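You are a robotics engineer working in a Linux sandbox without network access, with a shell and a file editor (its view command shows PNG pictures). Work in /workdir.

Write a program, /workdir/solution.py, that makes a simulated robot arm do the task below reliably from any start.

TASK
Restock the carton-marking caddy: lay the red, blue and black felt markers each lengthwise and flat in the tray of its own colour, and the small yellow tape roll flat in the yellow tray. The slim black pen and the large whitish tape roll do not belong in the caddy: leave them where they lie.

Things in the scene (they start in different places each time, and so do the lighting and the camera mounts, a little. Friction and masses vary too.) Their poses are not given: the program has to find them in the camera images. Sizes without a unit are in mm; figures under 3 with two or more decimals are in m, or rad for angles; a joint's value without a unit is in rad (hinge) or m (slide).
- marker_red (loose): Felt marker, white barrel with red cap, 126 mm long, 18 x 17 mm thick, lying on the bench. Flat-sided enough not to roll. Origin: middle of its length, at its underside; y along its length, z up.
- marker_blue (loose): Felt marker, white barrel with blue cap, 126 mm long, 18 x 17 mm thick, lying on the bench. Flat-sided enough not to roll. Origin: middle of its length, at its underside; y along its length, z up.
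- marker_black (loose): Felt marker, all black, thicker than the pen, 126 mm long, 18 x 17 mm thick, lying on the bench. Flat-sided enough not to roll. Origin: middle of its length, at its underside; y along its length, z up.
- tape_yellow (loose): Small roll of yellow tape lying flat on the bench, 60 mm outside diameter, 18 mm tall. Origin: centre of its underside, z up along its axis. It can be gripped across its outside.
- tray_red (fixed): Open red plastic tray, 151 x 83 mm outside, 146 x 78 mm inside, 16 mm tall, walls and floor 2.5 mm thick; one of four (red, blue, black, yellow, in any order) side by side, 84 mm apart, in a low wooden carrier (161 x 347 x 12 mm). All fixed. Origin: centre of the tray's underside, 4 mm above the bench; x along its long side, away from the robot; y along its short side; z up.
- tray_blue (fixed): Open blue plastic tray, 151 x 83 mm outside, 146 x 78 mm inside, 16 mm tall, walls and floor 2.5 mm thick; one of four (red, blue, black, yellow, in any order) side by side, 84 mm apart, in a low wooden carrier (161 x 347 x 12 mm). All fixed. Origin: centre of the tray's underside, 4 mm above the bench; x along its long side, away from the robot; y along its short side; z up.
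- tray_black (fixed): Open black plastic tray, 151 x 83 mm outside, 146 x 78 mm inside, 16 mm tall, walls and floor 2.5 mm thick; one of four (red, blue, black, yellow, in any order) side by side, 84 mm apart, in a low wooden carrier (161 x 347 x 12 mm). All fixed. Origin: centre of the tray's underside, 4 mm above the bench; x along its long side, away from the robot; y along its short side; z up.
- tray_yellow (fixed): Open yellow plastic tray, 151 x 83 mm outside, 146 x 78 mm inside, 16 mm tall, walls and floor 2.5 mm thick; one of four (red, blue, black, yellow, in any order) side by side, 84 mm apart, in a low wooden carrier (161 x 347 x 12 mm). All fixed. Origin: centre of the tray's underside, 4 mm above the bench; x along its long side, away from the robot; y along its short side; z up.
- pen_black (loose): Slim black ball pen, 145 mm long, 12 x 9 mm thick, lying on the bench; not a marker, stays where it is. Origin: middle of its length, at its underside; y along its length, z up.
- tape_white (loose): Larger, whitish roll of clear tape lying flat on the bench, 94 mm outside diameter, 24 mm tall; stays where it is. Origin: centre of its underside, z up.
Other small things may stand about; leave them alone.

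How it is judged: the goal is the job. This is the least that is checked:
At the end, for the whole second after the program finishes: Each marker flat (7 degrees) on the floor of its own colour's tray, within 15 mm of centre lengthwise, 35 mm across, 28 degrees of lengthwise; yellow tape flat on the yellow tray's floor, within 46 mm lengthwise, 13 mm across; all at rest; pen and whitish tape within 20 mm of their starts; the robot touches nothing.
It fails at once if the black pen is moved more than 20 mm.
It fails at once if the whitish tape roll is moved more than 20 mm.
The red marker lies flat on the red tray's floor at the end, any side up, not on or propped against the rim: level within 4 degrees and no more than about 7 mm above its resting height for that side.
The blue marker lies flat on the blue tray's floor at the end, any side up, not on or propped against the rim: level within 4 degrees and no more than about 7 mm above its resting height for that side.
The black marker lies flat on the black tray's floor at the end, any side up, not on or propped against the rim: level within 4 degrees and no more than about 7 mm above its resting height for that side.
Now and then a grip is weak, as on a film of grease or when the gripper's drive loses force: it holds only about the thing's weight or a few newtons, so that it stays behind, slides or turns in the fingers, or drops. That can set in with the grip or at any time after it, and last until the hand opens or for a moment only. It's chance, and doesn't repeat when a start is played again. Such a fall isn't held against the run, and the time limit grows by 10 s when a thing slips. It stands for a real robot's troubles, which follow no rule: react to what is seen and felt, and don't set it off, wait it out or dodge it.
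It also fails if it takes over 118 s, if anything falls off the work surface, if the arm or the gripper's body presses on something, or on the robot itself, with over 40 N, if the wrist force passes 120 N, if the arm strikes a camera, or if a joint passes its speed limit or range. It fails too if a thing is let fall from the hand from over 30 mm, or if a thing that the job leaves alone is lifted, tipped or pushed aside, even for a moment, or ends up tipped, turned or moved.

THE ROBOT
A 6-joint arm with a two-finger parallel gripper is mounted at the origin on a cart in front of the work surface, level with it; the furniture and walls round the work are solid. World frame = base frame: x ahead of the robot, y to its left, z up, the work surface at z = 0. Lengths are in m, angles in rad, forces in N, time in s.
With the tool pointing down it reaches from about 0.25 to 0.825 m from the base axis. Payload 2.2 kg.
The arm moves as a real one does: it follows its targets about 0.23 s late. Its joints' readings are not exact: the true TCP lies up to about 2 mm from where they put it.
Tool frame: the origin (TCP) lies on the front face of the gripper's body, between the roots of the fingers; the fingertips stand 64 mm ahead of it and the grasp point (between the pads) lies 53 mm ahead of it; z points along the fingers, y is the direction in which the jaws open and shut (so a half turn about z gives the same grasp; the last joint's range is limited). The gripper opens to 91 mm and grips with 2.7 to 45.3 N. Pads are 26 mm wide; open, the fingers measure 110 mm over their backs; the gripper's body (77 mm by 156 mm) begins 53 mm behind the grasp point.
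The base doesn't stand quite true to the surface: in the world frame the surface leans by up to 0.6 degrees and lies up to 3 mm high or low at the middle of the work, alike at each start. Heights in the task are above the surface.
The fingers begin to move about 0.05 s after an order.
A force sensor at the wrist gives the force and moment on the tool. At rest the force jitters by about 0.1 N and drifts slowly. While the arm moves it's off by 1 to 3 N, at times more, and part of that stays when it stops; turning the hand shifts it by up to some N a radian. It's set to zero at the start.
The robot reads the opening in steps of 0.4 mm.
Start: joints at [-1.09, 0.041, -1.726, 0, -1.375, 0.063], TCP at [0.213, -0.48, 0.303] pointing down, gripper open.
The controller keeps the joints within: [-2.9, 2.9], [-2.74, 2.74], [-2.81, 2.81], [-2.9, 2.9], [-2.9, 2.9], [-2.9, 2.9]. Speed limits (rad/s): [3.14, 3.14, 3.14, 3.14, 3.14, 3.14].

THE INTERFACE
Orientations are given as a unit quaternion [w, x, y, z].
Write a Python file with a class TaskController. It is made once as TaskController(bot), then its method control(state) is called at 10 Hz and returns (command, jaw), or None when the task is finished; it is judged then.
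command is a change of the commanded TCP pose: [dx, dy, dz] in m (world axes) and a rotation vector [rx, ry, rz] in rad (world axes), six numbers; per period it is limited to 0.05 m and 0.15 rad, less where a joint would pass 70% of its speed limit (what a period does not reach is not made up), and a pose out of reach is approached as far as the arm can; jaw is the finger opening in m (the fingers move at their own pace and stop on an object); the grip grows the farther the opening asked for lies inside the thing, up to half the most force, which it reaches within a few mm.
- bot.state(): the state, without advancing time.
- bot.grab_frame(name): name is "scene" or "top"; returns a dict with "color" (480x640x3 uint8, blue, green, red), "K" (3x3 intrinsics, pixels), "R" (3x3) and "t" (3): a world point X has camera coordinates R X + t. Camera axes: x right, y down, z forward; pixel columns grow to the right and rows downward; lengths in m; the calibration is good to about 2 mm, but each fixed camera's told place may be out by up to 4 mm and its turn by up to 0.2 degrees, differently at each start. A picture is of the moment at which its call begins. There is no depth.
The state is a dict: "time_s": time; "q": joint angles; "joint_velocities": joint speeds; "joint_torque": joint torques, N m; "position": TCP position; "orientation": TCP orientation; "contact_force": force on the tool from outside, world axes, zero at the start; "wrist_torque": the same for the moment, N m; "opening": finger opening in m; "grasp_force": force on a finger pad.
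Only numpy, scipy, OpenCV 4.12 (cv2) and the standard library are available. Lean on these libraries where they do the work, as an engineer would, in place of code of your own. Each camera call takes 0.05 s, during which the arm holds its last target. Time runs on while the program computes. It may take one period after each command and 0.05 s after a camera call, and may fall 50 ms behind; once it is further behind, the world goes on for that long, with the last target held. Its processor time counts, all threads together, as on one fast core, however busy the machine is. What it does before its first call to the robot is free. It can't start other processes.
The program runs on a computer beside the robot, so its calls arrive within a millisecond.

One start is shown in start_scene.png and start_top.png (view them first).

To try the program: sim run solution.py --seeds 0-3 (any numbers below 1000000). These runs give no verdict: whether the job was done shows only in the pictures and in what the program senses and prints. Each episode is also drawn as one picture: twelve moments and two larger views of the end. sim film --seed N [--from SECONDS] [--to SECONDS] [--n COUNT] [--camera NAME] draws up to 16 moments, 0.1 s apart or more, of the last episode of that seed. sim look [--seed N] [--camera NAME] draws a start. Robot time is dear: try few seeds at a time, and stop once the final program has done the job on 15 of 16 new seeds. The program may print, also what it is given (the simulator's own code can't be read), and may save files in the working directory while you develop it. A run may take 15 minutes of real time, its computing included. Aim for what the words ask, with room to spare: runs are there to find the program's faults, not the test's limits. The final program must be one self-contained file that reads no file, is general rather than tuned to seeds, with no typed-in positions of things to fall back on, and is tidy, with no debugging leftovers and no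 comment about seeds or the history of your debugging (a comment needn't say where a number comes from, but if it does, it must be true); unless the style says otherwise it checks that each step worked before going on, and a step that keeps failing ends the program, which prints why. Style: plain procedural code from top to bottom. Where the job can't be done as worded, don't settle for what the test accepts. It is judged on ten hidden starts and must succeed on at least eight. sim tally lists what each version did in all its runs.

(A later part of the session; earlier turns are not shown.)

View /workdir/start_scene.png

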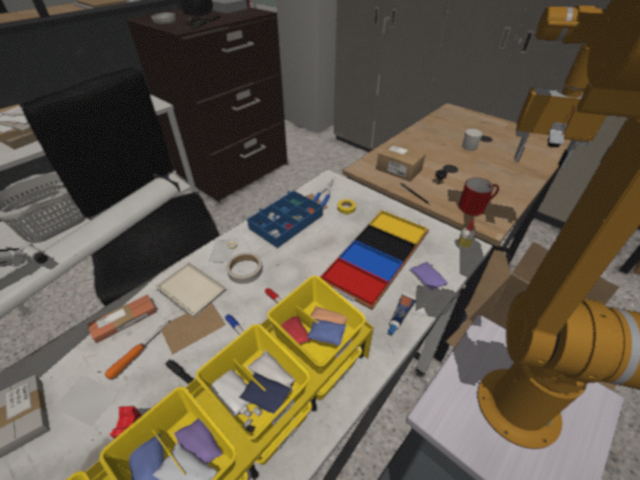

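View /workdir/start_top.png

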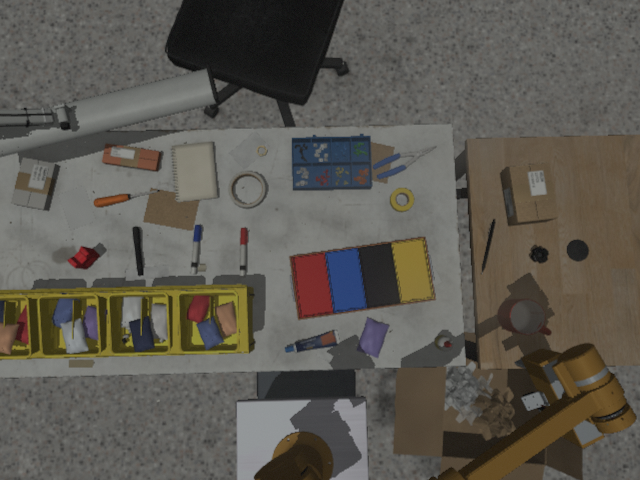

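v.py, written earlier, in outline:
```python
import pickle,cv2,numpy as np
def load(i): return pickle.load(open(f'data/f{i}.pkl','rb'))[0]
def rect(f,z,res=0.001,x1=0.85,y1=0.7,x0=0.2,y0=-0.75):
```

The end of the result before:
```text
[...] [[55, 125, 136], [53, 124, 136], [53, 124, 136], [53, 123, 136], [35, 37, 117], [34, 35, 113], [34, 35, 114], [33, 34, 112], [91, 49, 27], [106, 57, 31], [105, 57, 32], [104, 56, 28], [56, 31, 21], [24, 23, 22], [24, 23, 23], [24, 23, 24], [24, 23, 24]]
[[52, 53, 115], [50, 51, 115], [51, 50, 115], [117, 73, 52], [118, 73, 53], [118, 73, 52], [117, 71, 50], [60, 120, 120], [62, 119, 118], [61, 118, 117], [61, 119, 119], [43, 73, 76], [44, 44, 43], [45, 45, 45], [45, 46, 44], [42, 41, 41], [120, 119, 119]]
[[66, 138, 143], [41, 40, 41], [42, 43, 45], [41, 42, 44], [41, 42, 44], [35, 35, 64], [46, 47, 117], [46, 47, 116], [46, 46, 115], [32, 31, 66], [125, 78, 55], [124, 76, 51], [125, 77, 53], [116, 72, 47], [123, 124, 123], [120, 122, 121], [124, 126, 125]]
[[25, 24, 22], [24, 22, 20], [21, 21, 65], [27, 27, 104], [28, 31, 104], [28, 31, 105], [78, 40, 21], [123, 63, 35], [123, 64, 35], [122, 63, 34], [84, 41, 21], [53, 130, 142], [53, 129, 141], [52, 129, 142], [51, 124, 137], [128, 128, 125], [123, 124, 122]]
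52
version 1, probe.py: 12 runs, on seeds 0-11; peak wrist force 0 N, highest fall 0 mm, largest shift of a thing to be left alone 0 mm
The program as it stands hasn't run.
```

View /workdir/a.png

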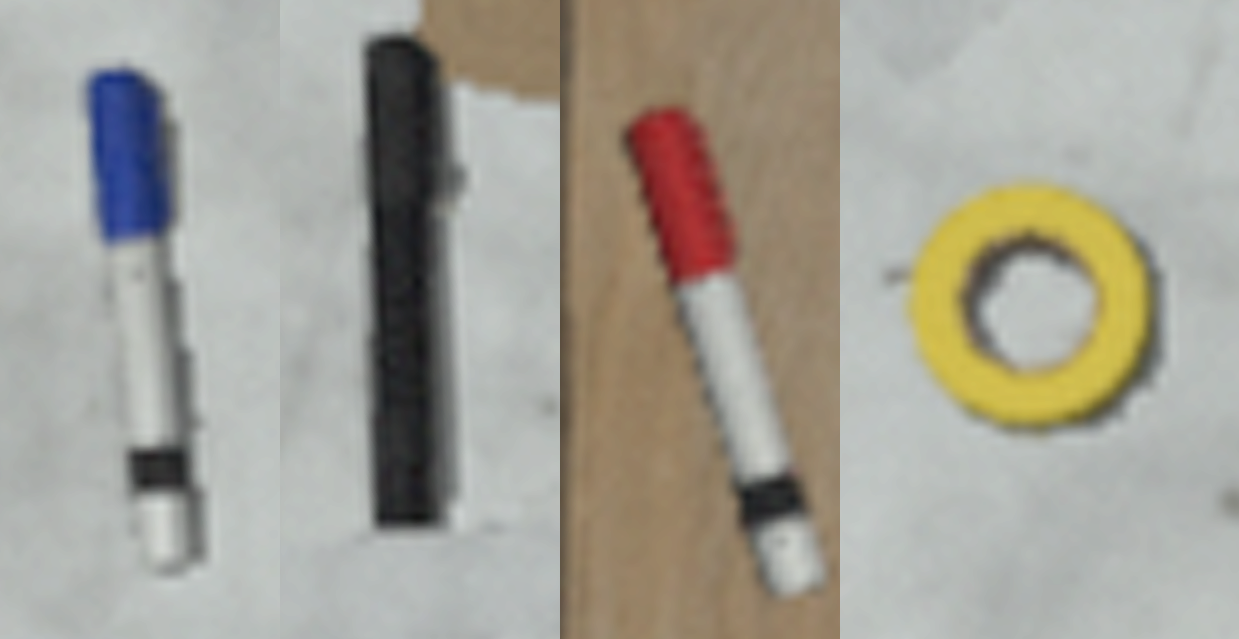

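```bash
cd /workdir; cat > mkset.py <<'E'
# approximate calibration for the drawn starts, by registering them to a calibrated frame
from v import *
ref=load(1)['top'][0]
sift=cv2.SIFT_create(4000,contrastThreshold=0.01)
def feats(im): return sift.detectAndCompute(cv2.equalizeHist(cv2.cvtColor(im,cv2.COLOR_BGR2GRAY)),None)
k0,d0=feats(ref['color']); out=[load(i)['top'][0] for i in range(12)]
Hi=np.linalg.inv(ref['K']@np.c_[ref['R'][:,:2],ref['t']+0.01*ref['R'][:,2]])
for i in range(13,53):
    im=cv2.imread(f'pics/look_{i}.png'); k,d=feats(im)
    m=[a for a,b in cv2.BFMatcher().knnMatch(d0,d,k=2) if a.distance<.8*b.distance and 135<k0[a.queryIdx].pt[1]<360]
    W=cv2.perspectiveTransform(np.float32([k0[a.queryIdx].pt for a in m])[None],Hi)[0]
    ok,r,t,inl=cv2.solvePnPRansac(np.c_[W,np.full(len(W),.01)].astype(np.float64),np.float64([k[a.trainIdx].pt for a in m]),ref['K'],None,cv2.Rodrigues(ref['R'])[0],ref['t'].copy().reshape(3,1),True,2000,1.5)
    R=cv2.Rodrigues(r)[0]; print(i,len(inl),np.round(-R.T@t.ravel(),2),end='; ')
    out.append(dict(color=im,K=ref['K'],R=R,t=t.ravel()))
pickle.dump(out,open('data/set.pkl','wb'))
E
python3 mkset.py
cat > vis.py <<'E'
import itertools

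import cv2
import numpy as np
from scipy import ndimage
from scipy.spatial.transform import Rotation

# ---------------------------------------------------------------- the things
MARKERS = ("red", "blue", "black")
MARKER_HALF = 0.063
CAP_START, BAND_MID = 0.020, -0.037   # along a marker, from its middle towards the cap
TAPE_RADIUS, HOLE_RADIUS = 0.030, 0.017
TRAY_HALF = np.array([0.0755, 0.0415])
TRAY_PITCH, TRAY_FLOOR, TRAY_RIM = 0.084, 0.0065, 0.020

# The top picture is redrawn as a map: rows run along x, columns along y.
CELL = 0.002
MAP_ORIGIN = np.array([0.22, -0.70])
MAP_SHAPE = (310, 700)


class Stuck(Exception):
    """The job cannot go on; the text says why."""


def turn(angle):
    c, s = np.cos(angle), np.sin(angle)
    return np.array([[c, -s], [s, c]])


def wrap(angle, period=np.pi):
    return (angle + period / 2) % period - period / 2


# -------------------------------------------------------------------- seeing
def make_map(frame, height):
    """The picture as a map of the level plane at this height."""
    plane = np.array([[0, CELL, MAP_ORIGIN[0]], [CELL, 0, MAP_ORIGIN[1]], [0, 0, height], [0, 0, 1]])
    to_pixels = frame["K"] @ np.c_[frame["R"], frame["t"]] @ plane
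    return cv2.warpPerspective(np.float32(frame["color"]), to_pixels, MAP_SHAPE[::-1],
                               flags=cv2.WARP_INVERSE_MAP | cv2.INTER_LINEAR, borderMode=cv2.BORDER_REPLICATE)


def colour_layers(image):
    """How red, blue, yellow, grey and (on a log scale) bright each cell is; shadows alter only the last."""
    b, g, r = cv2.split(image)
    top = np.maximum(np.maximum(b, g), r) + 8
    low = np.minimum(np.minimum(b, g), r) + 8
    return {"red": (r - g - np.abs(g - b)) / top,
            "blue": (b - np.maximum(g, r)) / top,
            "yellow": (np.minimum(r, g) - b - np.abs(r - g)) / top,
            "grey": low / top,
            "bright": np.log(top),
            "white": np.log(low)}


def ramp(value, low, high):
    return np.clip((value - low) / (high - low), 0, 1)


def least(values):
    return functools.reduce(np.minimum, values)


def sample(layer, points):
    """The layer's values at world points (..., 2)."""
    cells = np.moveaxis((points - MAP_ORIGIN) / CELL, -1, 0)
    return ndimage.map_coordinates(layer, cells, order=1, mode="nearest")


def place(poses, points):
    """Points of a thing's own frame in the world, for each pose (x, y, angle)."""
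    x, y, angle = np.atleast_2d(poses).T[:, :, None]
    along, across = np.asarray(points).T
    return np.stack([x + along * np.cos(angle) - across * np.sin(angle),
                     y + along * np.sin(angle) + across * np.cos(angle)], axis=-1)


def search(layers, likeness, angles, allowed):
    """Try a likeness function at every allowed cell and angle; return the best pose and its score."""
    pad = 45
    padded = {name: np.pad(layer, pad, mode="edge") for name, layer in layers.items()}
    best_score, best_pose = -1.0, None
    for angle in angles:
        axes = turn(angle)

        def at(name, along, across=0.0):
            i, j = pad + np.rint(axes @ [along, across] / CELL).astype(int)
            return padded[name][i:i + MAP_SHAPE[0], j:j + MAP_SHAPE[1]]

        _, score, _, (j, i) = cv2.minMaxLoc(likeness(at), np.uint8(allowed))
        if score > best_score:
            best_score, best_pose = score, np.r_[MAP_ORIGIN + CELL * np.array([i, j]), angle]
    return best_pose, best_score


def refine(pose, quality, reach, swing):
    """Climb to the best quality(poses) near pose, on grids that get finer."""
    steps = np.linspace(-1, 1, 7)
    grid = np.array(list(itertools.product(steps * reach, steps * reach, np.unique(steps * swing))))
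    for scale in (1, 0.35, 0.12):
        poses = pose + scale * grid
        pose = poses[np.argmax(quality(poses))]
    return pose


def step_across(layer, poses, points, outward, gap=0.0025):
    """By how much the layer is higher just inside an outline's points than just outside."""
    points, outward = np.asarray(points), np.asarray(outward)
    return sample(layer, place(poses, points - gap * outward)) - sample(layer, place(poses, points + gap * outward))


def box_outline(start, stop, half_width, count=8):
    """Points on the sides and ends of a rectangle, with their outward directions."""
    sides = [((s, side * half_width), (0, side)) for side in (-1, 1)
             for s in np.linspace(start, stop, count + 2)[1:-1]]
    ends = [((s, w * half_width), (way, 0)) for s, way in ((start, -1), (stop, 1)) for w in (-0.5, -0.25, 0, 0.25, 0.5)]
    return tuple(np.array(part) for part in zip(*(sides + ends)))


def circle(count=24):
    angles = np.arange(count) * 2 * np.pi / count
    return np.c_[np.cos(angles), np.sin(angles)]


def find_trays(frame):
    """Pose of each tray. The red one is the only large red patch; the others are in a row with it."""
    layers = colour_layers(make_map(frame, TRAY_RIM))
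    red = cv2.morphologyEx(np.uint8(layers["red"] > 0.25), cv2.MORPH_OPEN, np.ones((15, 15)))
    contours, _ = cv2.findContours(red, cv2.RETR_EXTERNAL, cv2.CHAIN_APPROX_SIMPLE)
    if not contours:
        raise Stuck("no red tray in the picture")
    corners = cv2.boxPoints(cv2.minAreaRect(max(contours, key=cv2.contourArea)))[:, ::-1] * CELL + MAP_ORIGIN
    long_side = max(np.diff(corners[:3], axis=0), key=np.linalg.norm)
    pose = np.r_[corners.mean(axis=0), wrap(np.arctan2(long_side[1], long_side[0]))]

    floor = np.array(list(itertools.product(np.linspace(-0.06, 0.06, 7), np.linspace(-0.028, 0.028, 5))))
    bench = np.percentile(layers["bright"], 75)
    cues = {name: ramp(layers[name], 0.1, 0.3) for name in ("red", "blue", "yellow")}
    cues["black"] = ramp(bench - layers["bright"], 0.3, 0.6) * ramp(layers["grey"], 0.6, 0.8)
    rows = [{name: (k - order.index("red")) * TRAY_PITCH for k, name in enumerate(order)}
            for order in itertools.permutations(cues)]

    def match(row):
        return min(sample(cues[name], place(pose, floor + [0, y])).mean() for name, y in row.items())

    row = max(rows, key=match)
    if match(row) < 0.6:
        raise Stuck("the four trays are not all in the picture")
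    points, outward = box_outline(-TRAY_HALF[0], TRAY_HALF[0], TRAY_HALF[1])

    def quality(poses):
        return sum(step_across(np.maximum(layers[name], 0), poses, points + [0, row[name]], outward).sum(axis=1)
                   for name in ("red", "blue", "yellow"))

    pose = refine(pose, quality, 0.004, 0.04)
    return {name: np.r_[place(pose, [(0, y)])[0, 0], pose[2]] for name, y in row.items()}


def find_capped_marker(layers, colour, allowed):
    """A coloured cap, a white barrel and a dark band in line, standing out from what is on either side."""
    cues = {"cap": ramp(layers[colour], 0.1, 0.35), "grey": ramp(layers["grey"], 0.55, 0.8), "white": layers["white"]}

    def likeness(at):
        cap = least(at("cap", s) for s in (0.028, 0.041, 0.054))
        barrel = least(at("grey", s) for s in (0.011, -0.005, -0.021, -0.052))
        band = ramp(np.minimum(at("white", -0.023), at("white", -0.051)) - at("white", BAND_MID), 0.1, 0.6)
        shaft = ramp(np.minimum(at("white", 0.008), at("white", -0.008)) - at("white", BAND_MID), 0, 0.4)
        slim_cap = 1 - np.maximum(at("cap", 0.041, 0.016), at("cap", 0.041, -0.016))
        slim_barrel = ramp(at("white", -0.005) - np.maximum(at("white", -0.005, 0.015), at("white", -0.005, -0.015)), 0.1, 0.5)
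        return cap * barrel * band * shaft * np.maximum(slim_cap, slim_barrel)

    pose, score = search(cues, likeness, np.radians(np.arange(0, 360, 8)), allowed)
    cap = box_outline(CAP_START, MARKER_HALF, 0.0085)
    band = box_outline(BAND_MID - 0.005, BAND_MID + 0.005, 0.0075, 3)
    barrel = box_outline(BAND_MID + 0.005, CAP_START, 0.0075)

    def quality(poses):
        return (2 * step_across(np.maximum(layers[colour], 0), poses, *cap).sum(axis=1)
                - step_across(layers["bright"], poses, *band).sum(axis=1)
                + step_across(layers["white"], poses, *barrel).sum(axis=1))

    return refine(pose, quality, 0.005, 0.12), score


def find_black_marker(layers, allowed):
    """A dark bar of a marker's length and thickness; the pen is longer and thinner."""
    def likeness(at):
        contrast = [np.minimum(at("bright", s, 0.015), at("bright", s, -0.015))
                    - np.maximum(at("bright", s, 0.004), at("bright", s, -0.004)) for s in np.linspace(-0.052, 0.052, 7)]
        ends = [at("bright", 0.070 * way) - at("bright", 0.055 * way) for way in (-1, 1)]
        return ramp(sum(np.minimum(c, 0.9) for c in contrast) / 7, 0, 0.9) * (0.5 + 0.5 * ramp(least(ends), 0, 0.5))

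    pose, score = search({"bright": layers["bright"]}, likeness, np.radians(np.arange(0, 180, 5)), allowed)
    outline = box_outline(-MARKER_HALF, MARKER_HALF, 0.008)
    pose = refine(pose, lambda poses: -step_across(layers["bright"], poses, *outline).sum(axis=1), 0.006, 0.08)
    return pose, score


def find_tape(layers, allowed):
    """A yellow ring with no yellow inside it or round it."""
    cues = {"yellow": ramp(layers["yellow"], 0.1, 0.3)}

    def likeness(at):
        ring, around = (sum(at("yellow", *(radius * way)) for way in circle(12)) / 12 for radius in (0.0235, 0.038))
        return ring * (1 - around) * (1 - at("yellow", 0))

    pose, score = search(cues, likeness, [0.0], allowed)
    ways = circle()
    return refine(pose, lambda poses: step_across(layers["yellow"], poses, TAPE_RADIUS * ways, ways).sum(axis=1), 0.004, 0), score
E
sed -i 's/^import itertools/import functools\nimport itertools/' vis.py
cat > tv.py <<'E'
import pickle,time
from vis import *
S=pickle.load(open('data/set.pkl','rb')); tiles=[]; res=[]
def px(p): return tuple(np.rint((p-MAP_ORIGIN)[::-1]/CELL).astype(int).tolist())
X,Y=np.meshgrid(*[MAP_ORIGIN[k]+CELL*np.arange(MAP_SHAPE[k]) for k in (0,1)],indexing='ij')
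for n,f in enumerate(S):
    t=time.time(); tr=find_trays(f); im=make_map(f,0.012); L=colour_layers(im); s=f'{n:2d} '
    al=np.hypot(X,Y)<0.82; d=np.uint8(np.clip(im*1.5,0,255)); r={}
    for c in ('red','blue','black','yellow'):
        F=lambda a: find_capped_marker(L,c,a) if c in('red','blue') else find_black_marker(L,a) if c=='black' else find_tape(L,a)
        p,sc=F(al); p2,sc2=F(al&(np.hypot(X-p[0],Y-p[1])>0.06)); r[c]=p
        s+=f'| {c} {p[0]:.3f} {p[1]:6.3f} {np.degrees(wrap(p[2],2*np.pi)):4.0f} {sc:.2f}/{sc2:.2f} '
        pts=place(p,circle()*.03 if c=='yellow' else [(-.063,-.012),(.063,-.012),(.063,.012),(-.063,.012)])[0]
        cv2.polylines(d,[np.array([px(q) for q in pts])],True,(0,255,0))
        q=place(tr[c],np.array([(-1,-1),(1,-1),(1,1),(-1,1)])*TRAY_HALF)[0]
        cv2.polylines(d,[np.array([px(a) for a in q])],True,(255,255,255))
    print(s,np.round(tr['red'],3),f'{time.time()-t:.2f}s'); tiles.append(d[::-1,::-1][50:250,90:660]); res.append((r,tr))
for k in range(3): cv2.imwrite(f'm{k}.png',np.vstack([np.hstack(tiles[i:i+3]) for i in range(18*k,min(18*k+18,51),3)]))
pickle.dump(res,open('data/res.pkl','wb'))
E
python3 tv.py
```

```text
13 37 [ 0.56 -0.06  1.39]; 14 56 [ 0.46 -0.05  1.38]; 15 62 [ 0.44 -0.03  1.36]; 16 45 [ 0.46 -0.1   1.36]; 17 64 [ 0.45 -0.07  1.33]; 18 75 [ 0.42 -0.04  1.36]; 19 23 [ 0.42 -0.05  1.34]; 20 32 [ 0.45 -0.03  1.36]; 21 51 [ 0.48 -0.05  1.36]; 22 81 [ 0.49 -0.02  1.33]; 23 33 [0.52 0.04 1.33]; 24 34 [ 0.4  -0.05  1.34]; 25 66 [ 0.47 -0.05  1.37]; 26 119 [ 0.45 -0.03  1.38]; 27 61 [ 0.47 -0.05  1.35]; 28 55 [ 0.52 -0.03  1.36]; 29 74 [ 0.44 -0.06  1.34]; 30 45 [ 0.49 -0.06  1.39]; 31 73 [ 0.45 -0.06  1.37]; 32 70 [ 0.46 -0.08  1.36]; 33 41 [ 0.45 -0.05  1.37]; 34 50 [ 0.41 -0.02  1.38]; 35 79 [ 0.44 -0.05  1.35]; 36 18 [ 0.49 -0.09  1.37]; 37 77 [ 0.39 -0.05  1.37]; 38 78 [ 0.43 -0.08  1.35]; 39 68 [ 0.45 -0.04  1.35]; 40 121 [ 0.43 -0.04  1.35]; 41 72 [ 0.46 -0.04  1.35]; 42 37 [ 0.48 -0.03  1.35]; 43 51 [ 0.41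 -0.06  1.36]; 44 37 [ 0.54 -0.04  1.38]; 45 34 [ 0.43 -0.05  1.37]; 46 30 [ 0.46 -0.06  1.37]; 47 81 [ 0.41 -0.06  1.34]; 48 44 [ 0.53 -0.05  1.39]; 49 63 [ 0.47 -0.05  1.38]; 50 60 [ 0.45 -0.06  1.35]; 51 65 [ 0.46 -0.05  1.37]; 52 61 [ 0.45 -0.05  1.36];  0 | red 0.511 -0.482   16 1.00/0.59 | blue 0.520  0.134    6 1.00/0.69 | black 0.550  0.389    1 1.00/0.64 | yellow 0.675  0.103    0 1.00/0.55  [ 0.45  -0.155  0.072] 0.58s
 1 | red 0.531  0.399   -1 1.00/1.00 | blue 0.518 -0.488   -5 1.00/0.73 | black 0.512  0.146  170 1.00/0.74 | yellow 0.642 -0.271    0 1.00/0.58  [ 0.445 -0.189 -0.097] 0.45s
 2 | red 0.509  0.153    1 1.00/1.00 | blue 0.556  0.411    0 1.00/0.86 | black 0.527  0.250    3 0.92/0.75 | yellow 0.640 -0.270    0 1.00/0.59  [ 0.473 -0.227 -0.047] 0.44s
 3 | red 0.517 -0.480   -1 1.00/0.58 | blue 0.518  0.158   -0 1.00/0.89 | black 0.554  0.253  171 0.98/0.97 | yellow 0.635 -0.283    0 1.00/0.56  [ 0.455 -0.088  0.02 ] 0.44s
 4 | red 0.554  0.376   -1 1.00/1.00 | blue 0.530  0.152  -11 1.00/0.82 | black 0.550  0.245    4 1.00/0.89 | yellow 0.682  0.116    0 1.00/0.53  [ 0.452 -0.016  0.024] 0.56s
 5 | red 0.525  0.256   12 1.00/0.32 | blue 0.526 -0.487   -7 1.00/0.88 | black 0.550  0.384    2 0.97/0.89 | yellow 0.638 -0.285    0 1.00/0.62  [ 0.44  -0.051  0.119] 0.43s
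 6 | red 0.518  0.143   13 1.00/0.34 | blue 0.553  0.240  -18 1.00/0.96 | black 0.349  0.649    6 1.00/1.00 | yellow 0.675  0.099    0 1.00/0.56  [ 0.458 -0.288 -0.108] 0.43s
 7 | red 0.522  0.361   -1 1.00/0.76 | blue 0.515  0.131   -1 1.00/1.00 | black 0.558  0.265    7 1.00/0.97 | yellow 0.647 -0.267    0 1.00/0.59  [ 0.484 -0.019 -0.047] 0.44s
 8 | red 0.534  0.264   -4 1.00/0.40 | blue 0.510 -0.483    3 1.00/0.80 | black 0.531  0.359  166 1.00/0.94 | yellow 0.678  0.118    0 1.00/0.53  [ 0.474 -0.136  0.088] 0.45s
 9 | red 0.507 -0.483   -8 1.00/0.25 | blue 0.558  0.387  -12 1.00/0.67 | black 0.544  0.254  172 0.97/0.66 | yellow 0.642 -0.275    0 1.00/0.61  [ 0.449 -0.181  0.003] 0.46s
10 | red 0.532  0.375  -10 1.00/0.29 | blue 0.509  0.131   -1 1.00/0.99 | black 0.546  0.272   -2 0.98/0.75 | yellow 0.655  0.097    0 1.00/0.54  [ 0.458 -0.116 -0.085] 0.45s
11 | red 0.564  0.404    7 1.00/1.00 | blue 0.510 -0.484   -5 1.00/0.91 | black 0.548  0.277  169 1.00/0.91 | yellow 0.652 -0.279    0 1.00/0.49  [ 0.454 -0.114  0.052] 0.44s
12 | red 0.535  0.247   -6 1.00/0.79 | blue 0.515  0.150  -16 0.96/0.56 | black 0.554  0.402    9 0.93/0.66 | yellow 0.669  0.107    0 1.00/0.54  [ 0.47  -0.229  0.119] 0.44s
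13 | red 0.538  0.275    5 1.00/0.30 | blue 0.517 -0.485   -8 1.00/0.73 | black 0.521  0.155  176 1.00/0.81 | yellow 0.669  0.090    0 1.00/0.53  [ 0.458 -0.107 -0.044] 0.43s
14 | red 0.530  0.158  -14 1.00/0.23 | blue 0.525  0.258    1 1.00/0.78 | black 0.523  0.392  165 0.97/0.60 | yellow 0.675  0.095    0 1.00/0.55  [ 0.47  -0.27   0.043] 0.44s
15 | red 0.534  0.363  -12 1.00/0.27 | blue 0.523  0.232    4 1.00/0.91 | black 0.514 -0.490    5 1.00/1.00 | yellow 0.640 -0.267    0 1.00/0.56  [ 0.441 -0.07   0.095] 0.44s
16 | red 0.520  0.399  -12 1.00/0.32 | blue 0.520 -0.486   14 1.00/0.77 | black 0.527  0.134    7 1.00/0.65 | yellow 0.646 -0.282    0 1.00/0.56  [ 0.47  -0.316 -0.019] 0.44s
17 | red 0.522  0.145    7 1.00/0.57 | blue 0.533  0.375   -6 1.00/0.99 | black 0.532  0.251    5 1.00/0.95 | yellow 0.671  0.094    0 1.00/0.61  [ 0.483 -0.07  -0.022] 0.43s
18 | red 0.529  0.131    6 1.00/0.38 | blue 0.523  0.358   -5 1.00/1.00 | black 0.524 -0.483   17 1.00/0.63 | yellow 0.648 -0.291    0 1.00/0.56  [ 0.447 -0.237  0.111] 0.44s
19 | red 0.525  0.246   12 1.00/0.57 | blue 0.520 -0.485  -13 1.00/0.78 | black 0.520  0.130  174 1.00/0.91 | yellow 0.664  0.097    0 1.00/0.55  [ 0.462 -0.042  0.   ] 0.44s
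20 | red 0.556  0.376    3 1.00/1.00 | blue 0.513 -0.486   12 1.00/0.91 | black 0.518  0.138  171 1.00/0.89 | yellow 0.666  0.111    0 1.00/0.60  [ 0.459 -0.322 -0.06 ] 0.44s
21 | red 0.512  0.143   -8 1.00/0.50 | blue 0.520 -0.488   -5 1.00/0.73 | black 0.554  0.263  171 1.00/0.81 | yellow 0.674  0.097    0 1.00/0.53  [ 0.477 -0.19   0.035] 0.44s
22 | red 0.574  0.358   -1 1.00/1.00 | blue 0.570  0.254   -9 1.00/0.84 | black 0.530  0.124  172 0.94/0.63 | yellow 0.686  0.116    0 1.00/0.50  [ 0.471 -0.192 -0.084] 0.44s
23 | red 0.523  0.245   -9 1.00/0.37 | blue 0.537  0.401   13 1.00/1.00 | black 0.513  0.150  165 1.00/0.43 | yellow 0.676  0.102    0 1.00/0.50  [ 0.455 -0.293  0.064] 0.44s
24 | red 0.522  0.139   -2 1.00/0.87 | blue 0.512 -0.492    7 1.00/0.79 | black 0.540  0.256    7 1.00/0.71 | yellow 0.649 -0.286    0 1.00/0.54  [ 0.464 -0.273 -0.096] 0.44s
25 | red 0.539  0.276    5 1.00/0.37 | blue 0.605  0.125  162 1.00/1.00 | black 0.528  0.360   17 0.99/0.80 | yellow 0.667  0.092    0 1.00/0.53  [ 0.448 -0.067 -0.007] 0.45s
26 | red 0.517 -0.492    1 1.00/0.42 | blue 0.513  0.146   16 1.00/0.86 | black 0.526  0.363  166 1.00/0.94 | yellow 0.660  0.116    0 1.00/0.56  [ 0.452 -0.301  0.032] 0.45s
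27 | red 0.544  0.234  -19 0.99/0.92 | blue 0.693 -0.220  -57 0.92/0.86 | black 0.348  0.648    3 0.93/0.88 | yellow 0.671  0.088    0 1.00/0.56  [ 0.453 -0.293 -0.114] 0.44s
28 | red 0.523  0.355   12 1.00/0.33 | blue 0.525  0.142    6 1.00/0.59 | black 0.347  0.652    6 0.85/0.71 | yellow 0.670  0.094    0 1.00/0.51  [ 0.476 -0.178  0.   ] 0.44s
29 | red 0.549  0.362  -17 1.00/0.26 | blue 0.510  0.150   -4 1.00/0.84 | black 0.550  0.241  168 1.00/0.60 | yellow 0.649 -0.274    0 1.00/0.52  [ 0.447 -0.204  0.005] 0.44s
30 | red 0.545  0.240    1 1.00/0.28 | blue 0.516 -0.483   -6 1.00/0.75 | black 0.524  0.137   12 1.00/0.83 | yellow 0.642 -0.294    0 1.00/0.55  [ 0.48  -0.312  0.012] 0.44s
31 | red 0.526 -0.480    7 1.00/0.67 | blue 0.592  0.116  152 1.00/1.00 | black 0.524  0.407  164 0.93/0.76 | yellow 0.645 -0.288    0 1.00/0.56  [ 0.465 -0.02   0.063] 0.44s
32 | red 0.528  0.400    3 1.00/0.65 | blue 0.605  0.119  155 1.00/1.00 | black 0.509 -0.487  163 1.00/0.98 | yellow 0.664  0.093    0 1.00/0.51  [ 0.442 -0.145  0.02 ] 0.43s
33 | red 0.516  0.142    4 1.00/0.54 | blue 0.541  0.381    4 1.00/0.90 | black 0.510 -0.482   11 0.88/0.66 | yellow 0.639 -0.271    0 1.00/0.56  [ 0.453 -0.188  0.025] 0.43s
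34 | red 0.514 -0.488   -7 1.00/0.20 | blue 0.553  0.238   11 1.00/0.47 | black 0.520  0.137  176 0.90/0.87 | yellow 0.680  0.100    0 1.00/0.62  [ 0.452 -0.219  0.082] 0.43s
35 | red 0.545  0.273   -1 1.00/0.44 | blue 0.525  0.131   14 1.00/0.89 | black 0.518 -0.488    9 1.00/0.73 | yellow 0.661  0.109    0 1.00/0.51  [ 0.438 -0.321 -0.06 ] 0.43s
36 | red 0.531  0.259  -12 1.00/0.83 | blue 0.608  0.128  163 1.00/1.00 | black 0.529  0.369   12 1.00/0.86 | yellow 0.673  0.120    0 1.00/0.57  [ 0.472 -0.18   0.039] 0.43s
37 | red 0.526  0.145   10 1.00/0.51 | blue 0.516 -0.482   14 1.00/0.68 | black 0.345  0.650    6 0.99/0.94 | yellow 0.641 -0.291    0 1.00/0.49  [ 0.458 -0.218 -0.092] 0.44s
38 | red 0.530  0.380   13 1.00/0.49 | blue 0.550  0.245   -5 1.00/0.71 | black 0.519 -0.488   11 1.00/0.85 | yellow 0.647 -0.276    0 1.00/0.52  [ 0.489 -0.074 -0.088] 0.56s
39 | red 0.508 -0.484   10 1.00/0.59 | blue 0.528  0.256   -8 1.00/0.83 | black 0.527  0.400   11 1.00/0.62 | yellow 0.677  0.108    0 1.00/0.53  [ 0.454 -0.056 -0.046] 0.43s
40 | red 0.559  0.370    2 1.00/0.90 | blue 0.525  0.126   14 1.00/1.00 | black 0.348  0.653    5 0.85/0.81 | yellow 0.663  0.124    0 1.00/0.52  [ 0.456 -0.216 -0.095] 0.43s
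41 | red 0.598  0.117  171 1.00/1.00 | blue 0.557  0.256   -4 1.00/0.81 | black 0.532  0.398   -2 1.00/0.83 | yellow 0.662  0.123    0 1.00/0.53  [ 0.441 -0.017  0.07 ] 0.43s
42 | red 0.550  0.376  -12 1.00/0.26 | blue 0.520  0.260  -11 1.00/0.68 | black 0.520 -0.480   -2 1.00/0.75 | yellow 0.678  0.118    0 1.00/0.57  [ 0.436 -0.057  0.067] 0.43s
43 | red 0.531 -0.494   13 1.00/0.57 | blue 0.524  0.145  -15 1.00/0.89 | black 0.551  0.396  162 1.00/0.87 | yellow 0.679  0.105    0 1.00/0.59  [ 0.474 -0.127 -0.089] 0.42s
44 | red 0.508 -0.488    0 1.00/0.50 | blue 0.529  0.245   14 1.00/0.68 | black 0.525  0.140   -1 1.00/0.69 | yellow 0.670  0.106    0 1.00/0.56  [ 0.476 -0.194  0.083] 0.42s
45 | red 0.554  0.275  -12 1.00/0.23 | blue 0.515 -0.491    9 1.00/0.82 | black 0.528  0.128    5 0.76/0.47 | yellow 0.665  0.098    0 1.00/0.49  [ 0.463 -0.223  0.032] 0.42s
46 | red 0.511  0.128   14 1.00/0.47 | blue 0.541  0.258   11 1.00/0.64 | black 0.509 -0.484    9 1.00/0.74 | yellow 0.664  0.088    0 1.00/0.54  [ 0.458 -0.207 -0.049] 0.42s
47 | red 0.511 -0.491   18 1.00/0.44 | blue 0.545  0.248   10 1.00/0.52 | black 0.523  0.150    2 0.87/0.58 | yellow 0.674  0.123    0 1.00/0.56  [ 0.462 -0.018 -0.057] 0.42s
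48 | red 0.518  0.141    9 1.00/0.30 | blue 0.530  0.254    1 1.00/0.96 | black 0.514 -0.487    2 1.00/0.96 | yellow 0.676  0.093    0 1.00/0.58  [ 0.448 -0.239  0.088] 0.42s
49 | red 0.510 -0.491  -16 1.00/0.34 | blue 0.602  0.123  173 1.00/1.00 | black 0.544  0.365    8 1.00/0.96 | yellow 0.671  0.119    0 1.00/0.58  [ 0.454 -0.05   0.   ] 0.42s
50 | red 0.540  0.360   13 1.00/0.23 | blue 0.557  0.248   -7 0.98/0.66 | black 0.346  0.658    4 0.77/0.76 | yellow 0.646 -0.279    0 1.00/0.56  [ 0.475 -0.208  0.09 ] 0.42s
51 | red 0.522  0.273    8 1.00/0.44 | blue 0.517  0.146    6 0.91/0.86 | black 0.507 -0.481   14 1.00/0.76 | yellow 0.678  0.094    0 1.00/0.60  [ 0.469 -0.236  0.111] 0.42s
```

```bash
cd /workdir; python3 - <<'E'
import re
s=open('vis.py').read()
a=s.index('def search('); b=s.index('def refine(')
s=s[:a]+'''def search(layers, likeness, angles, allowed, count=5):
    """Try a likeness function at every allowed cell and angle; return the best few separate poses."""
    pad = 45
    padded = {name: np.pad(layer, pad, mode="edge") for name, layer in layers.items()}
    best, best_angle = np.zeros(MAP_SHAPE, np.float32), np.zeros(MAP_SHAPE, np.float32)
    for angle in angles:
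        axes = turn(angle)

        def at(name, along, across=0.0):
            i, j = pad + np.rint(axes @ [along, across] / CELL).astype(int)
            return padded[name][i:i + MAP_SHAPE[0], j:j + MAP_SHAPE[1]]

        score = likeness(at)
        best_angle[score > best] = angle
        best = np.maximum(best, score)
    best = best * allowed
    poses = []
    for _ in range(count):
        _, score, _, (j, i) = cv2.minMaxLoc(best)
        if score < 0.2:
            break
        poses.append(np.r_[MAP_ORIGIN + CELL * np.array([i, j]), best_angle[i, j]])
        cv2.circle(best, (j, i), 8, 0, -1)
    return poses


def cut_out(layer, pose, along, across):
    """The layer on a grid in a thing's own frame."""
    grid = np.array(list(itertools.product(along, across)))
    return sample(layer, place(pose, grid)).reshape(len(along), len(across))


'''+s[b:]
a=s.index('def find_capped_marker(')
s=s[:a]+'''def find_capped_marker(layers, colour, allowed):
    """A coloured cap, a white barrel and a dark band in line, standing out from what is on either side."""
    cues = {"cap": ramp(layers[colour], 0.1, 0.35), "grey": ramp(layers["grey"], 0.55, 0.8),
            "white": layers["white"], "bright": layers["bright"]}

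    def likeness(at):
        cap = least(at("cap", s) for s in (0.028, 0.041, 0.054))
        barrel = least(at("grey", s) for s in (0.011, -0.005, -0.021, -0.052))
        band = ramp(least(at("white", s) for s in (0.008, -0.008, -0.023, -0.051)) - at("bright", BAND_MID), 0, 0.6)
        slim_cap = 1 - np.maximum(at("cap", 0.041, 0.016), at("cap", 0.041, -0.016))
        slim_barrel = ramp(at("white", -0.005) - np.maximum(at("white", -0.005, 0.015), at("white", -0.005, -0.015)), 0.1, 0.5)
        return cap * barrel * band * np.maximum(slim_cap, slim_barrel)

    cap = box_outline(CAP_START, MARKER_HALF, 0.0085)
    band = box_outline(BAND_MID - 0.005, BAND_MID + 0.005, 0.0075, 3)
    barrel = box_outline(BAND_MID + 0.005, CAP_START, 0.0075)
    hue = np.maximum(layers[colour], 0)

    def quality(poses):
        return (2 * step_across(hue, poses, *cap).sum(axis=1)
                - step_across(layers["bright"], poses, *band).sum(axis=1)
                + step_across(layers["white"], poses, *barrel).sum(axis=1))

    def agreement(pose):
        """Correlation of hue and of brightness along the axis with those of a marker."""
        along = np.arange(-0.058, 0.059, 0.002)
        hues, brights = (cut_out(layer, pose, along, (-0.003, 0, 0.003)).mean(axis=1)
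                         for layer in (layers[colour], layers["bright"]))
        uncapped = along < CAP_START - 0.003
        return min(np.corrcoef(hues, along > CAP_START)[0, 1],
                   np.corrcoef(brights[uncapped], ramp(np.abs(along - BAND_MID), 0.003, 0.007)[uncapped])[0, 1])

    poses = [refine(pose, quality, 0.005, 0.12) for pose in search(cues, likeness, np.radians(np.arange(0, 360, 8)), allowed)]
    return [(agreement(pose), pose) for pose in poses]


def find_black_marker(layers, allowed):
    """A dark bar of a marker's length and thickness; the pen is longer and thinner."""
    cues = {"bright": layers["bright"], "grey": ramp(layers["grey"], 0.55, 0.8)}

    def likeness(at):
        stations = np.linspace(-0.052, 0.052, 7)
        contrast = sum(ramp(np.minimum(at("bright", s, 0.015), at("bright", s, -0.015))
                            - np.maximum(at("bright", s, 0.004), at("bright", s, -0.004)), 0, 0.9) for s in stations)
        ends = least(at("bright", 0.070 * way) - at("bright", 0.055 * way) for way in (-1, 1))
        return contrast / len(stations) * (0.5 + 0.5 * ramp(ends, 0, 0.5)) * least(at("grey", s) for s in stations[1::2])

    outline = box_outline(-MARKER_HALF, MARKER_HALF, 0.008)

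    def quality(poses):
        return -step_across(layers["bright"], poses, *outline).sum(axis=1)

    def agreement(pose):
        along, across = np.arange(-0.080, 0.0801, 0.002), np.arange(-0.016, 0.0161, 0.001)
        patch = cut_out(layers["bright"], pose, along, across)
        inside = np.abs(along) < 0.055
        core = np.median(patch[inside][:, 13:20])
        beside = np.median(patch[inside][:, [0, -1]], axis=0).max()
        dark = patch < core + 0.4 * (beside - core)
        width = dark.sum(axis=1) * 0.001
        shape = (np.abs(along)[:, None] < MARKER_HALF) & (np.abs(across) < 0.008)
        return (dark & shape).sum() / (dark | shape).sum(), np.median(width[inside]), (width>0.003).sum()*.002, beside-core

    poses = [refine(pose, quality, 0.006, 0.08) for pose in search(cues, likeness, np.radians(np.arange(0, 180, 5)), allowed)]
    return [(agreement(pose), pose) for pose in poses]


def find_tape(layers, allowed):
    """A yellow ring with no yellow inside it or round it."""
    cues = {"yellow": ramp(layers["yellow"], 0.1, 0.3)}

    def likeness(at):
        ring, around = (sum(at("yellow", *(radius * way)) for way in circle(12)) / 12 for radius in (0.0235, 0.038))
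        return ring * (1 - around) * (1 - at("yellow", 0))

    ways = circle()

    def quality(poses):
        return step_across(layers["yellow"], poses, TAPE_RADIUS * ways, ways).sum(axis=1)

    def agreement(pose):
        return likeness(lambda name, along, across=0.0: sample(cues[name], place(pose, [(along, across)])).item())

    poses = [refine(pose, quality, 0.004, 0) for pose in search(cues, likeness, [0.0], allowed, 2)]
    return [(agreement(pose), pose) for pose in poses]
'''
open('vis.py','w').write(s)
s=open('tv.py').read()
s=s.replace("p,sc=F(al); p2,sc2=F(al&(np.hypot(X-p[0],Y-p[1])>0.06)); r[c]=p","""C=sorted(F(al),key=lambda a:a[0],reverse=True); sc,p=C[0]; sc2=([a for a,q in C if np.hypot(*(q-p)[:2])>.03]+[0])[0]; r[c]=p""")
s=s.replace("{sc:.2f}/{sc2:.2f}","{np.round(sc,3)}/{np.round(sc2,3)}").replace("np.round(tr['red'],3),","")
open('tv.py','w').write(s)
E
python3 tv.py
```

```text
 0 | red 0.511 -0.482   16 0.975/0.493 | blue 0.520  0.135    5 0.981/0.738 | black 0.550  0.389    1 [0.889 0.015 0.122 1.327]/[0.47  0.011 0.138 0.624] | yellow 0.675  0.103    0 1.0/0.427  0.32s
 1 | red 0.531  0.399   -1 0.982/0.675 | blue 0.518 -0.488   -5 0.982/0.773 | black 0.512  0.146  170 [0.815 0.014 0.122 1.27 ]/[0.503 0.009 0.138 0.819] | yellow 0.642 -0.271    0 1.0/0.483  0.31s
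 2 | red 0.509  0.153    1 0.976/0.77 | blue 0.556  0.411    0 0.973/0.793 | black 0.527  0.250    3 [0.745 0.013 0.11  1.313]/[0.586 0.01  0.134 0.885] | yellow 0.640 -0.270    0 1.0/0.421  0.30s
 3 | red 0.517 -0.480   -1 0.981/0.758 | blue 0.518  0.158   -0 0.984/0.883 | black 0.554  0.253  171 [0.838 0.014 0.122 1.316]/[0.561 0.01  0.134 0.673] | yellow 0.635 -0.283    0 1.0/0.5  0.30s
 4 | red 0.554  0.376   -1 0.981/0.812 | blue 0.530  0.152  -11 0.979/0.749 | black 0.550  0.245    4 [0.877 0.015 0.124 1.391]/[0.568 0.01  0.134 0.731] | yellow 0.682  0.116    0 1.0/0.142  0.29s
 5 | red 0.525  0.256   12 0.945/0 | blue 0.526 -0.487   -7 0.979/0.541 | black 0.551  0.384    2 [0.893 0.015 0.124 1.055]/[0.562 0.014 0.11  1.056] | yellow 0.638 -0.285    0 1.0/0.556  0.30s
 6 | red 0.518  0.143   13 0.981/0.669 | blue 0.553  0.240  -17 0.982/0.888 | black 0.519 -0.482  173 [0.89  0.015 0.122 1.207]/[0.541 0.009 0.13  0.812] | yellow 0.675  0.099    0 1.0/0.552  0.29s
 7 | red 0.522  0.361   -1 0.983/0.778 | blue 0.515  0.131   -1 0.973/0.864 | black 0.558  0.265    7 [0.86  0.014 0.124 1.364]/[0.569 0.01  0.136 0.878] | yellow 0.647 -0.267    0 1.0/0.53  0.30s
 8 | red 0.534  0.264   -4 0.98/0.131 | blue 0.510 -0.483    3 0.975/0.745 | black 0.531  0.358  165 [0.857 0.015 0.124 1.362]/[0.532 0.01  0.138 0.589] | yellow 0.678  0.118    0 1.0/0.541  0.30s
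 9 | red 0.507 -0.483   -8 0.984/0 | blue 0.558  0.387  -12 0.979/0.844 | black 0.544  0.254  172 [0.817 0.014 0.122 0.968]/[0.446 0.023 0.1   1.631] | yellow 0.642 -0.275    0 1.0/0.556  0.30s
10 | red 0.532  0.375   -9 0.91/0 | blue 0.509  0.131   -1 0.976/0.843 | black 0.546  0.272   -2 [0.86  0.014 0.122 1.329]/[0.503 0.01  0.134 0.692] | yellow 0.655  0.097    0 1.0/0.019  0.28s
11 | red 0.564  0.404    7 0.98/0.87 | blue 0.510 -0.484   -5 0.977/0.814 | black 0.548  0.277  169 [0.857 0.014 0.124 1.355]/[0.572 0.01  0.136 0.688] | yellow 0.652 -0.279    0 1.0/0.108  0.30s
12 | red 0.535  0.247   -6 0.956/0.947 | blue 0.515  0.150  -16 0.945/0.7 | black 0.554  0.402    9 [0.902 0.017 0.126 0.879]/[0.566 0.017 0.106 0.867] | yellow 0.669  0.107    0 1.0/0.089  0.30s
13 | red 0.538  0.275    5 0.978/0.693 | blue 0.518 -0.485   -8 0.982/0.83 | black 0.521  0.155  175 [0.816 0.013 0.122 1.317]/[0.542 0.01  0.132 0.779] | yellow 0.669  0.090    0 1.0/0.504  0.30s
14 | red 0.530  0.158  -14 0.979/0 | blue 0.525  0.258    1 0.975/0.798 | black 0.523  0.392  165 [0.791 0.016 0.122 1.032]/[0.787 0.02  0.126 0.591] | yellow 0.675  0.095    0 1.0/0.471  0.28s
15 | red 0.534  0.363  -12 0.981/0 | blue 0.523  0.233    4 0.954/0.729 | black 0.514 -0.490    5 [0.868 0.015 0.122 1.16 ]/[0.542 0.01  0.132 0.665] | yellow 0.640 -0.267    0 1.0/0.555  0.30s
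16 | red 0.520  0.399  -12 0.982/0 | blue 0.520 -0.486   14 0.981/0.876 | black 0.527  0.134    7 [0.818 0.013 0.122 1.304]/[0.473 0.022 0.102 1.628] | yellow 0.646 -0.282    0 1.0/0.366  0.28s
17 | red 0.522  0.145    7 0.978/0 | blue 0.533  0.375   -6 0.983/0.744 | black 0.532  0.251    5 [0.832 0.015 0.122 1.37 ]/[0.489 0.009 0.134 0.776] | yellow 0.671  0.094    0 1.0/0.0  0.29s
18 | red 0.529  0.131    6 0.983/0.577 | blue 0.523  0.358   -5 0.974/0.947 | black 0.524 -0.483   17 [0.905 0.015 0.126 1.081]/[0.497 0.024 0.102 1.659] | yellow 0.648 -0.291    0 1.0/0.0  0.31s
19 | red 0.525  0.246   12 0.948/0 | blue 0.520 -0.484  -13 0.972/0.847 | black 0.520  0.130  174 [0.811 0.013 0.122 1.318]/[0.573 0.01  0.134 0.814] | yellow 0.664  0.097    0 1.0/0.323  0.30s
20 | red 0.556  0.376    3 0.98/0.81 | blue 0.513 -0.486   12 0.966/0.91 | black 0.518  0.138  171 [0.863 0.015 0.124 1.317]/[0.576 0.01  0.134 0.962] | yellow 0.666  0.111    0 1.0/0.0  0.30s
21 | red 0.512  0.143   -8 0.985/0 | blue 0.520 -0.488   -5 0.979/0.714 | black 0.554  0.263  171 [0.836 0.014 0.122 1.394]/[0.576 0.014 0.108 1.299] | yellow 0.674  0.097    0 1.0/0.506  0.30s
22 | red 0.574  0.358   -1 0.951/0.742 | blue 0.570  0.254   -9 0.962/0.739 | black 0.530  0.124  172 [0.764 0.013 0.12  1.328]/[0.575 0.01  0.132 0.985] | yellow 0.686  0.116    0 1.0/0.344  0.30s
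23 | red 0.523  0.245   -9 0.967/0 | blue 0.537  0.401   13 0.963/0.751 | black 0.513  0.150  165 [0.807 0.013 0.122 1.106]/[0.571 0.013 0.11  1.091] | yellow 0.676  0.102    0 1.0/0.462  0.29s
24 | red 0.522  0.139   -2 0.98/0.682 | blue 0.512 -0.492    7 0.975/0.88 | black 0.540  0.256    7 [0.853 0.014 0.12  1.376]/[0.598 0.01  0.134 0.878] | yellow 0.649 -0.286    0 1.0/0.0  0.29s
25 | red 0.539  0.276    5 0.978/0.898 | blue 0.525  0.146  -12 0.981/0.775 | black 0.528  0.360   17 [0.877 0.015 0.124 1.039]/[0.508 0.014 0.1   1.021] | yellow 0.667  0.092    0 1.0/0.398  0.31s
26 | red 0.517 -0.492    1 0.978/0 | blue 0.513  0.146   16 0.98/0.889 | black 0.526  0.363  166 [0.836 0.014 0.122 1.338]/[0.518 0.014 0.106 1.323] | yellow 0.660  0.116    0 1.0/0.539  0.29s
27 | red 0.544  0.234  -19 0.971/0.791 | blue 0.530  0.395  -10 0.979/0.883 | black 0.521  0.128  174 [0.828 0.014 0.122 0.871]/[0.469 0.01  0.136 0.642] | yellow 0.671  0.088    0 1.0/0.51  0.31s
28 | red 0.523  0.356   12 0.984/0 | blue 0.525  0.142    6 0.978/0.745 | black 0.520 -0.486    8 [0.859 0.017 0.126 0.573]/[0.443 0.022 0.11  0.939] | yellow 0.670  0.094    0 1.0/0.404  0.29s
29 | red 0.549  0.362  -17 0.981/0 | blue 0.510  0.150   -4 0.968/0.823 | black 0.550  0.241  168 [0.877 0.014 0.126 1.337]/[0.557 0.01  0.134 0.866] | yellow 0.649 -0.274    0 1.0/0.464  0.30s
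30 | red 0.545  0.240    1 0.986/0.846 | blue 0.516 -0.483   -6 0.976/0.846 | black 0.525  0.137   12 [0.85  0.014 0.122 1.362]/[0.489 0.01  0.132 0.892] | yellow 0.642 -0.294    0 1.0/0.317  0.30s
31 | red 0.526 -0.480    7 0.984/0.127 | blue 0.516  0.146  -13 0.981/0.933 | black 0.524  0.407  164 [0.855 0.016 0.124 1.005]/[0.506 0.015 0.11  1.046] | yellow 0.645 -0.288    0 1.0/0.466  0.30s
32 | red 0.528  0.400    3 0.98/0 | blue 0.528  0.146  -14 0.981/0.945 | black 0.509 -0.487  163 [0.907 0.015 0.126 1.139]/[0.442 0.01  0.146 0.601] | yellow 0.664  0.093    0 1.0/0.438  0.29s
33 | red 0.516  0.142    4 0.945/0.856 | blue 0.541  0.381    4 0.979/0.685 | black 0.510 -0.482   11 [0.891 0.015 0.126 0.83 ]/[0.529 0.009 0.132 0.763] | yellow 0.639 -0.271    0 1.0/0.373  0.33s
34 | red 0.514 -0.488   -7 0.976/0 | blue 0.553  0.238   11 0.982/0.827 | black 0.520  0.137  176 [0.863 0.015 0.122 0.859]/[0.581 0.015 0.11  0.876] | yellow 0.680  0.100    0 1.0/0.0  0.30s
35 | red 0.545  0.273   -1 0.928/0.88 | blue 0.525  0.131   14 0.967/0.907 | black 0.518 -0.488    9 [0.93  0.016 0.126 1.059]/[0.638 0.011 0.13  1.078] | yellow 0.661  0.109    0 1.0/0.011  0.32s
36 | red 0.531  0.259  -12 0.978/0.908 | blue 0.528  0.149  -12 0.979/0.776 | black 0.529  0.369   12 [0.87  0.015 0.122 1.344]/[0.563 0.009 0.136 0.834] | yellow 0.673  0.120    0 1.0/0.005  0.30s
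37 | red 0.526  0.145   10 0.98/0.152 | blue 0.516 -0.482   14 0.977/0.77 | black 0.538  0.267   11 [0.918 0.015 0.122 0.951]/[0.578 0.015 0.108 0.955] | yellow 0.641 -0.291    0 1.0/0.404  0.31s
38 | red 0.530  0.380   13 0.98/0 | blue 0.550  0.245   -5 0.978/0.689 | black 0.519 -0.488   11 [0.877 0.015 0.124 1.13 ]/[0.574 0.01  0.136 0.801] | yellow 0.647 -0.276    0 1.0/0.146  0.29s
39 | red 0.508 -0.484   10 0.979/0.31 | blue 0.528  0.256   -8 0.983/0.72 | black 0.527  0.400   11 [0.861 0.015 0.122 1.111]/[0.551 0.014 0.11  1.097] | yellow 0.677  0.108    0 1.0/0.337  0.32s
40 | red 0.559  0.370    2 0.982/0.799 | blue 0.525  0.126   14 0.981/0.869 | black 0.543  0.253   13 [0.782 0.015 0.114 1.359]/[0.47  0.009 0.15  0.945] | yellow 0.663  0.124    0 1.0/0.366  0.32s
41 | red 0.516  0.135  -16 0.978/0.865 | blue 0.557  0.256   -4 0.973/0.749 | black 0.532  0.398   -2 [0.859 0.014 0.122 1.3  ]/[0.622 0.024 0.132 0.538] | yellow 0.662  0.123    0 1.0/0.304  0.31s
42 | red 0.550  0.376  -12 0.979/0 | blue 0.520  0.260  -11 0.979/0.742 | black 0.520 -0.480   -2 [0.857 0.016 0.124 1.122]/[0.528 0.01  0.138 0.546] | yellow 0.678  0.118    0 1.0/0.443  0.30s
43 | red 0.531 -0.494   13 0.973/0.355 | blue 0.524  0.145  -15 0.976/0.879 | black 0.551  0.396  162 [0.851 0.015 0.124 1.348]/[0.453 0.023 0.1   1.61 ] | yellow 0.679  0.105    0 1.0/0.413  0.33s
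44 | red 0.508 -0.488    0 0.969/0.891 | blue 0.529  0.245   14 0.939/0.82 | black 0.525  0.140   -1 [0.822 0.013 0.122 1.177]/[0.561 0.01  0.134 1.029] | yellow 0.670  0.106    0 1.0/0.346  0.32s
45 | red 0.554  0.275  -12 0.966/0.542 | blue 0.514 -0.491    9 0.977/0.762 | black 0.528  0.128    5 [0.868 0.015 0.124 0.903]/[0.558 0.009 0.13  0.834] | yellow 0.665  0.098    0 1.0/0.04  0.31s
46 | red 0.511  0.128   14 0.983/0.844 | blue 0.541  0.258   11 0.978/0.864 | black 0.511 -0.483    9 [0.869 0.015 0.122 1.195]/[0.551 0.009 0.134 0.742] | yellow 0.664  0.088    0 1.0/0.481  0.31s
47 | red 0.511 -0.491   18 0.961/0 | blue 0.545  0.248   10 0.977/0.9 | black 0.523  0.150    2 [0.901 0.015 0.122 0.935]/[0.623 0.011 0.128 0.848] | yellow 0.674  0.123    0 1.0/0.546  0.29s
48 | red 0.518  0.141    9 0.98/0 | blue 0.530  0.254    1 0.979/0.907 | black 0.514 -0.487    2 [0.904 0.015 0.122 1.169]/[0.545 0.01  0.134 0.724] | yellow 0.676  0.093    0 1.0/0.55  0.29s
49 | red 0.510 -0.491  -16 0.984/0.483 | blue 0.520  0.138  -13 0.978/0.729 | black 0.544  0.365    8 [0.885 0.015 0.122 1.355]/[0.58  0.01  0.136 0.852] | yellow 0.671  0.119    0 1.0/0.189  0.30s
50 | red 0.540  0.360   13 0.98/0 | blue 0.557  0.248   -7 0.973/0.765 | black 0.511 -0.488  170 [0.891 0.016 0.124 0.707]/[0.612 0.01  0.144 0.552] | yellow 0.646 -0.279    0 1.0/0.42  0.29s
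51 | red 0.522  0.273    8 0.941/0.694 | blue 0.517  0.146    6 0.865/0.749 | black 0.507 -0.481   14 [0.884 0.015 0.128 1.124]/[0.582 0.01  0.134 0.789] | yellow 0.678  0.094    0 1.0/0.526  0.31s
```

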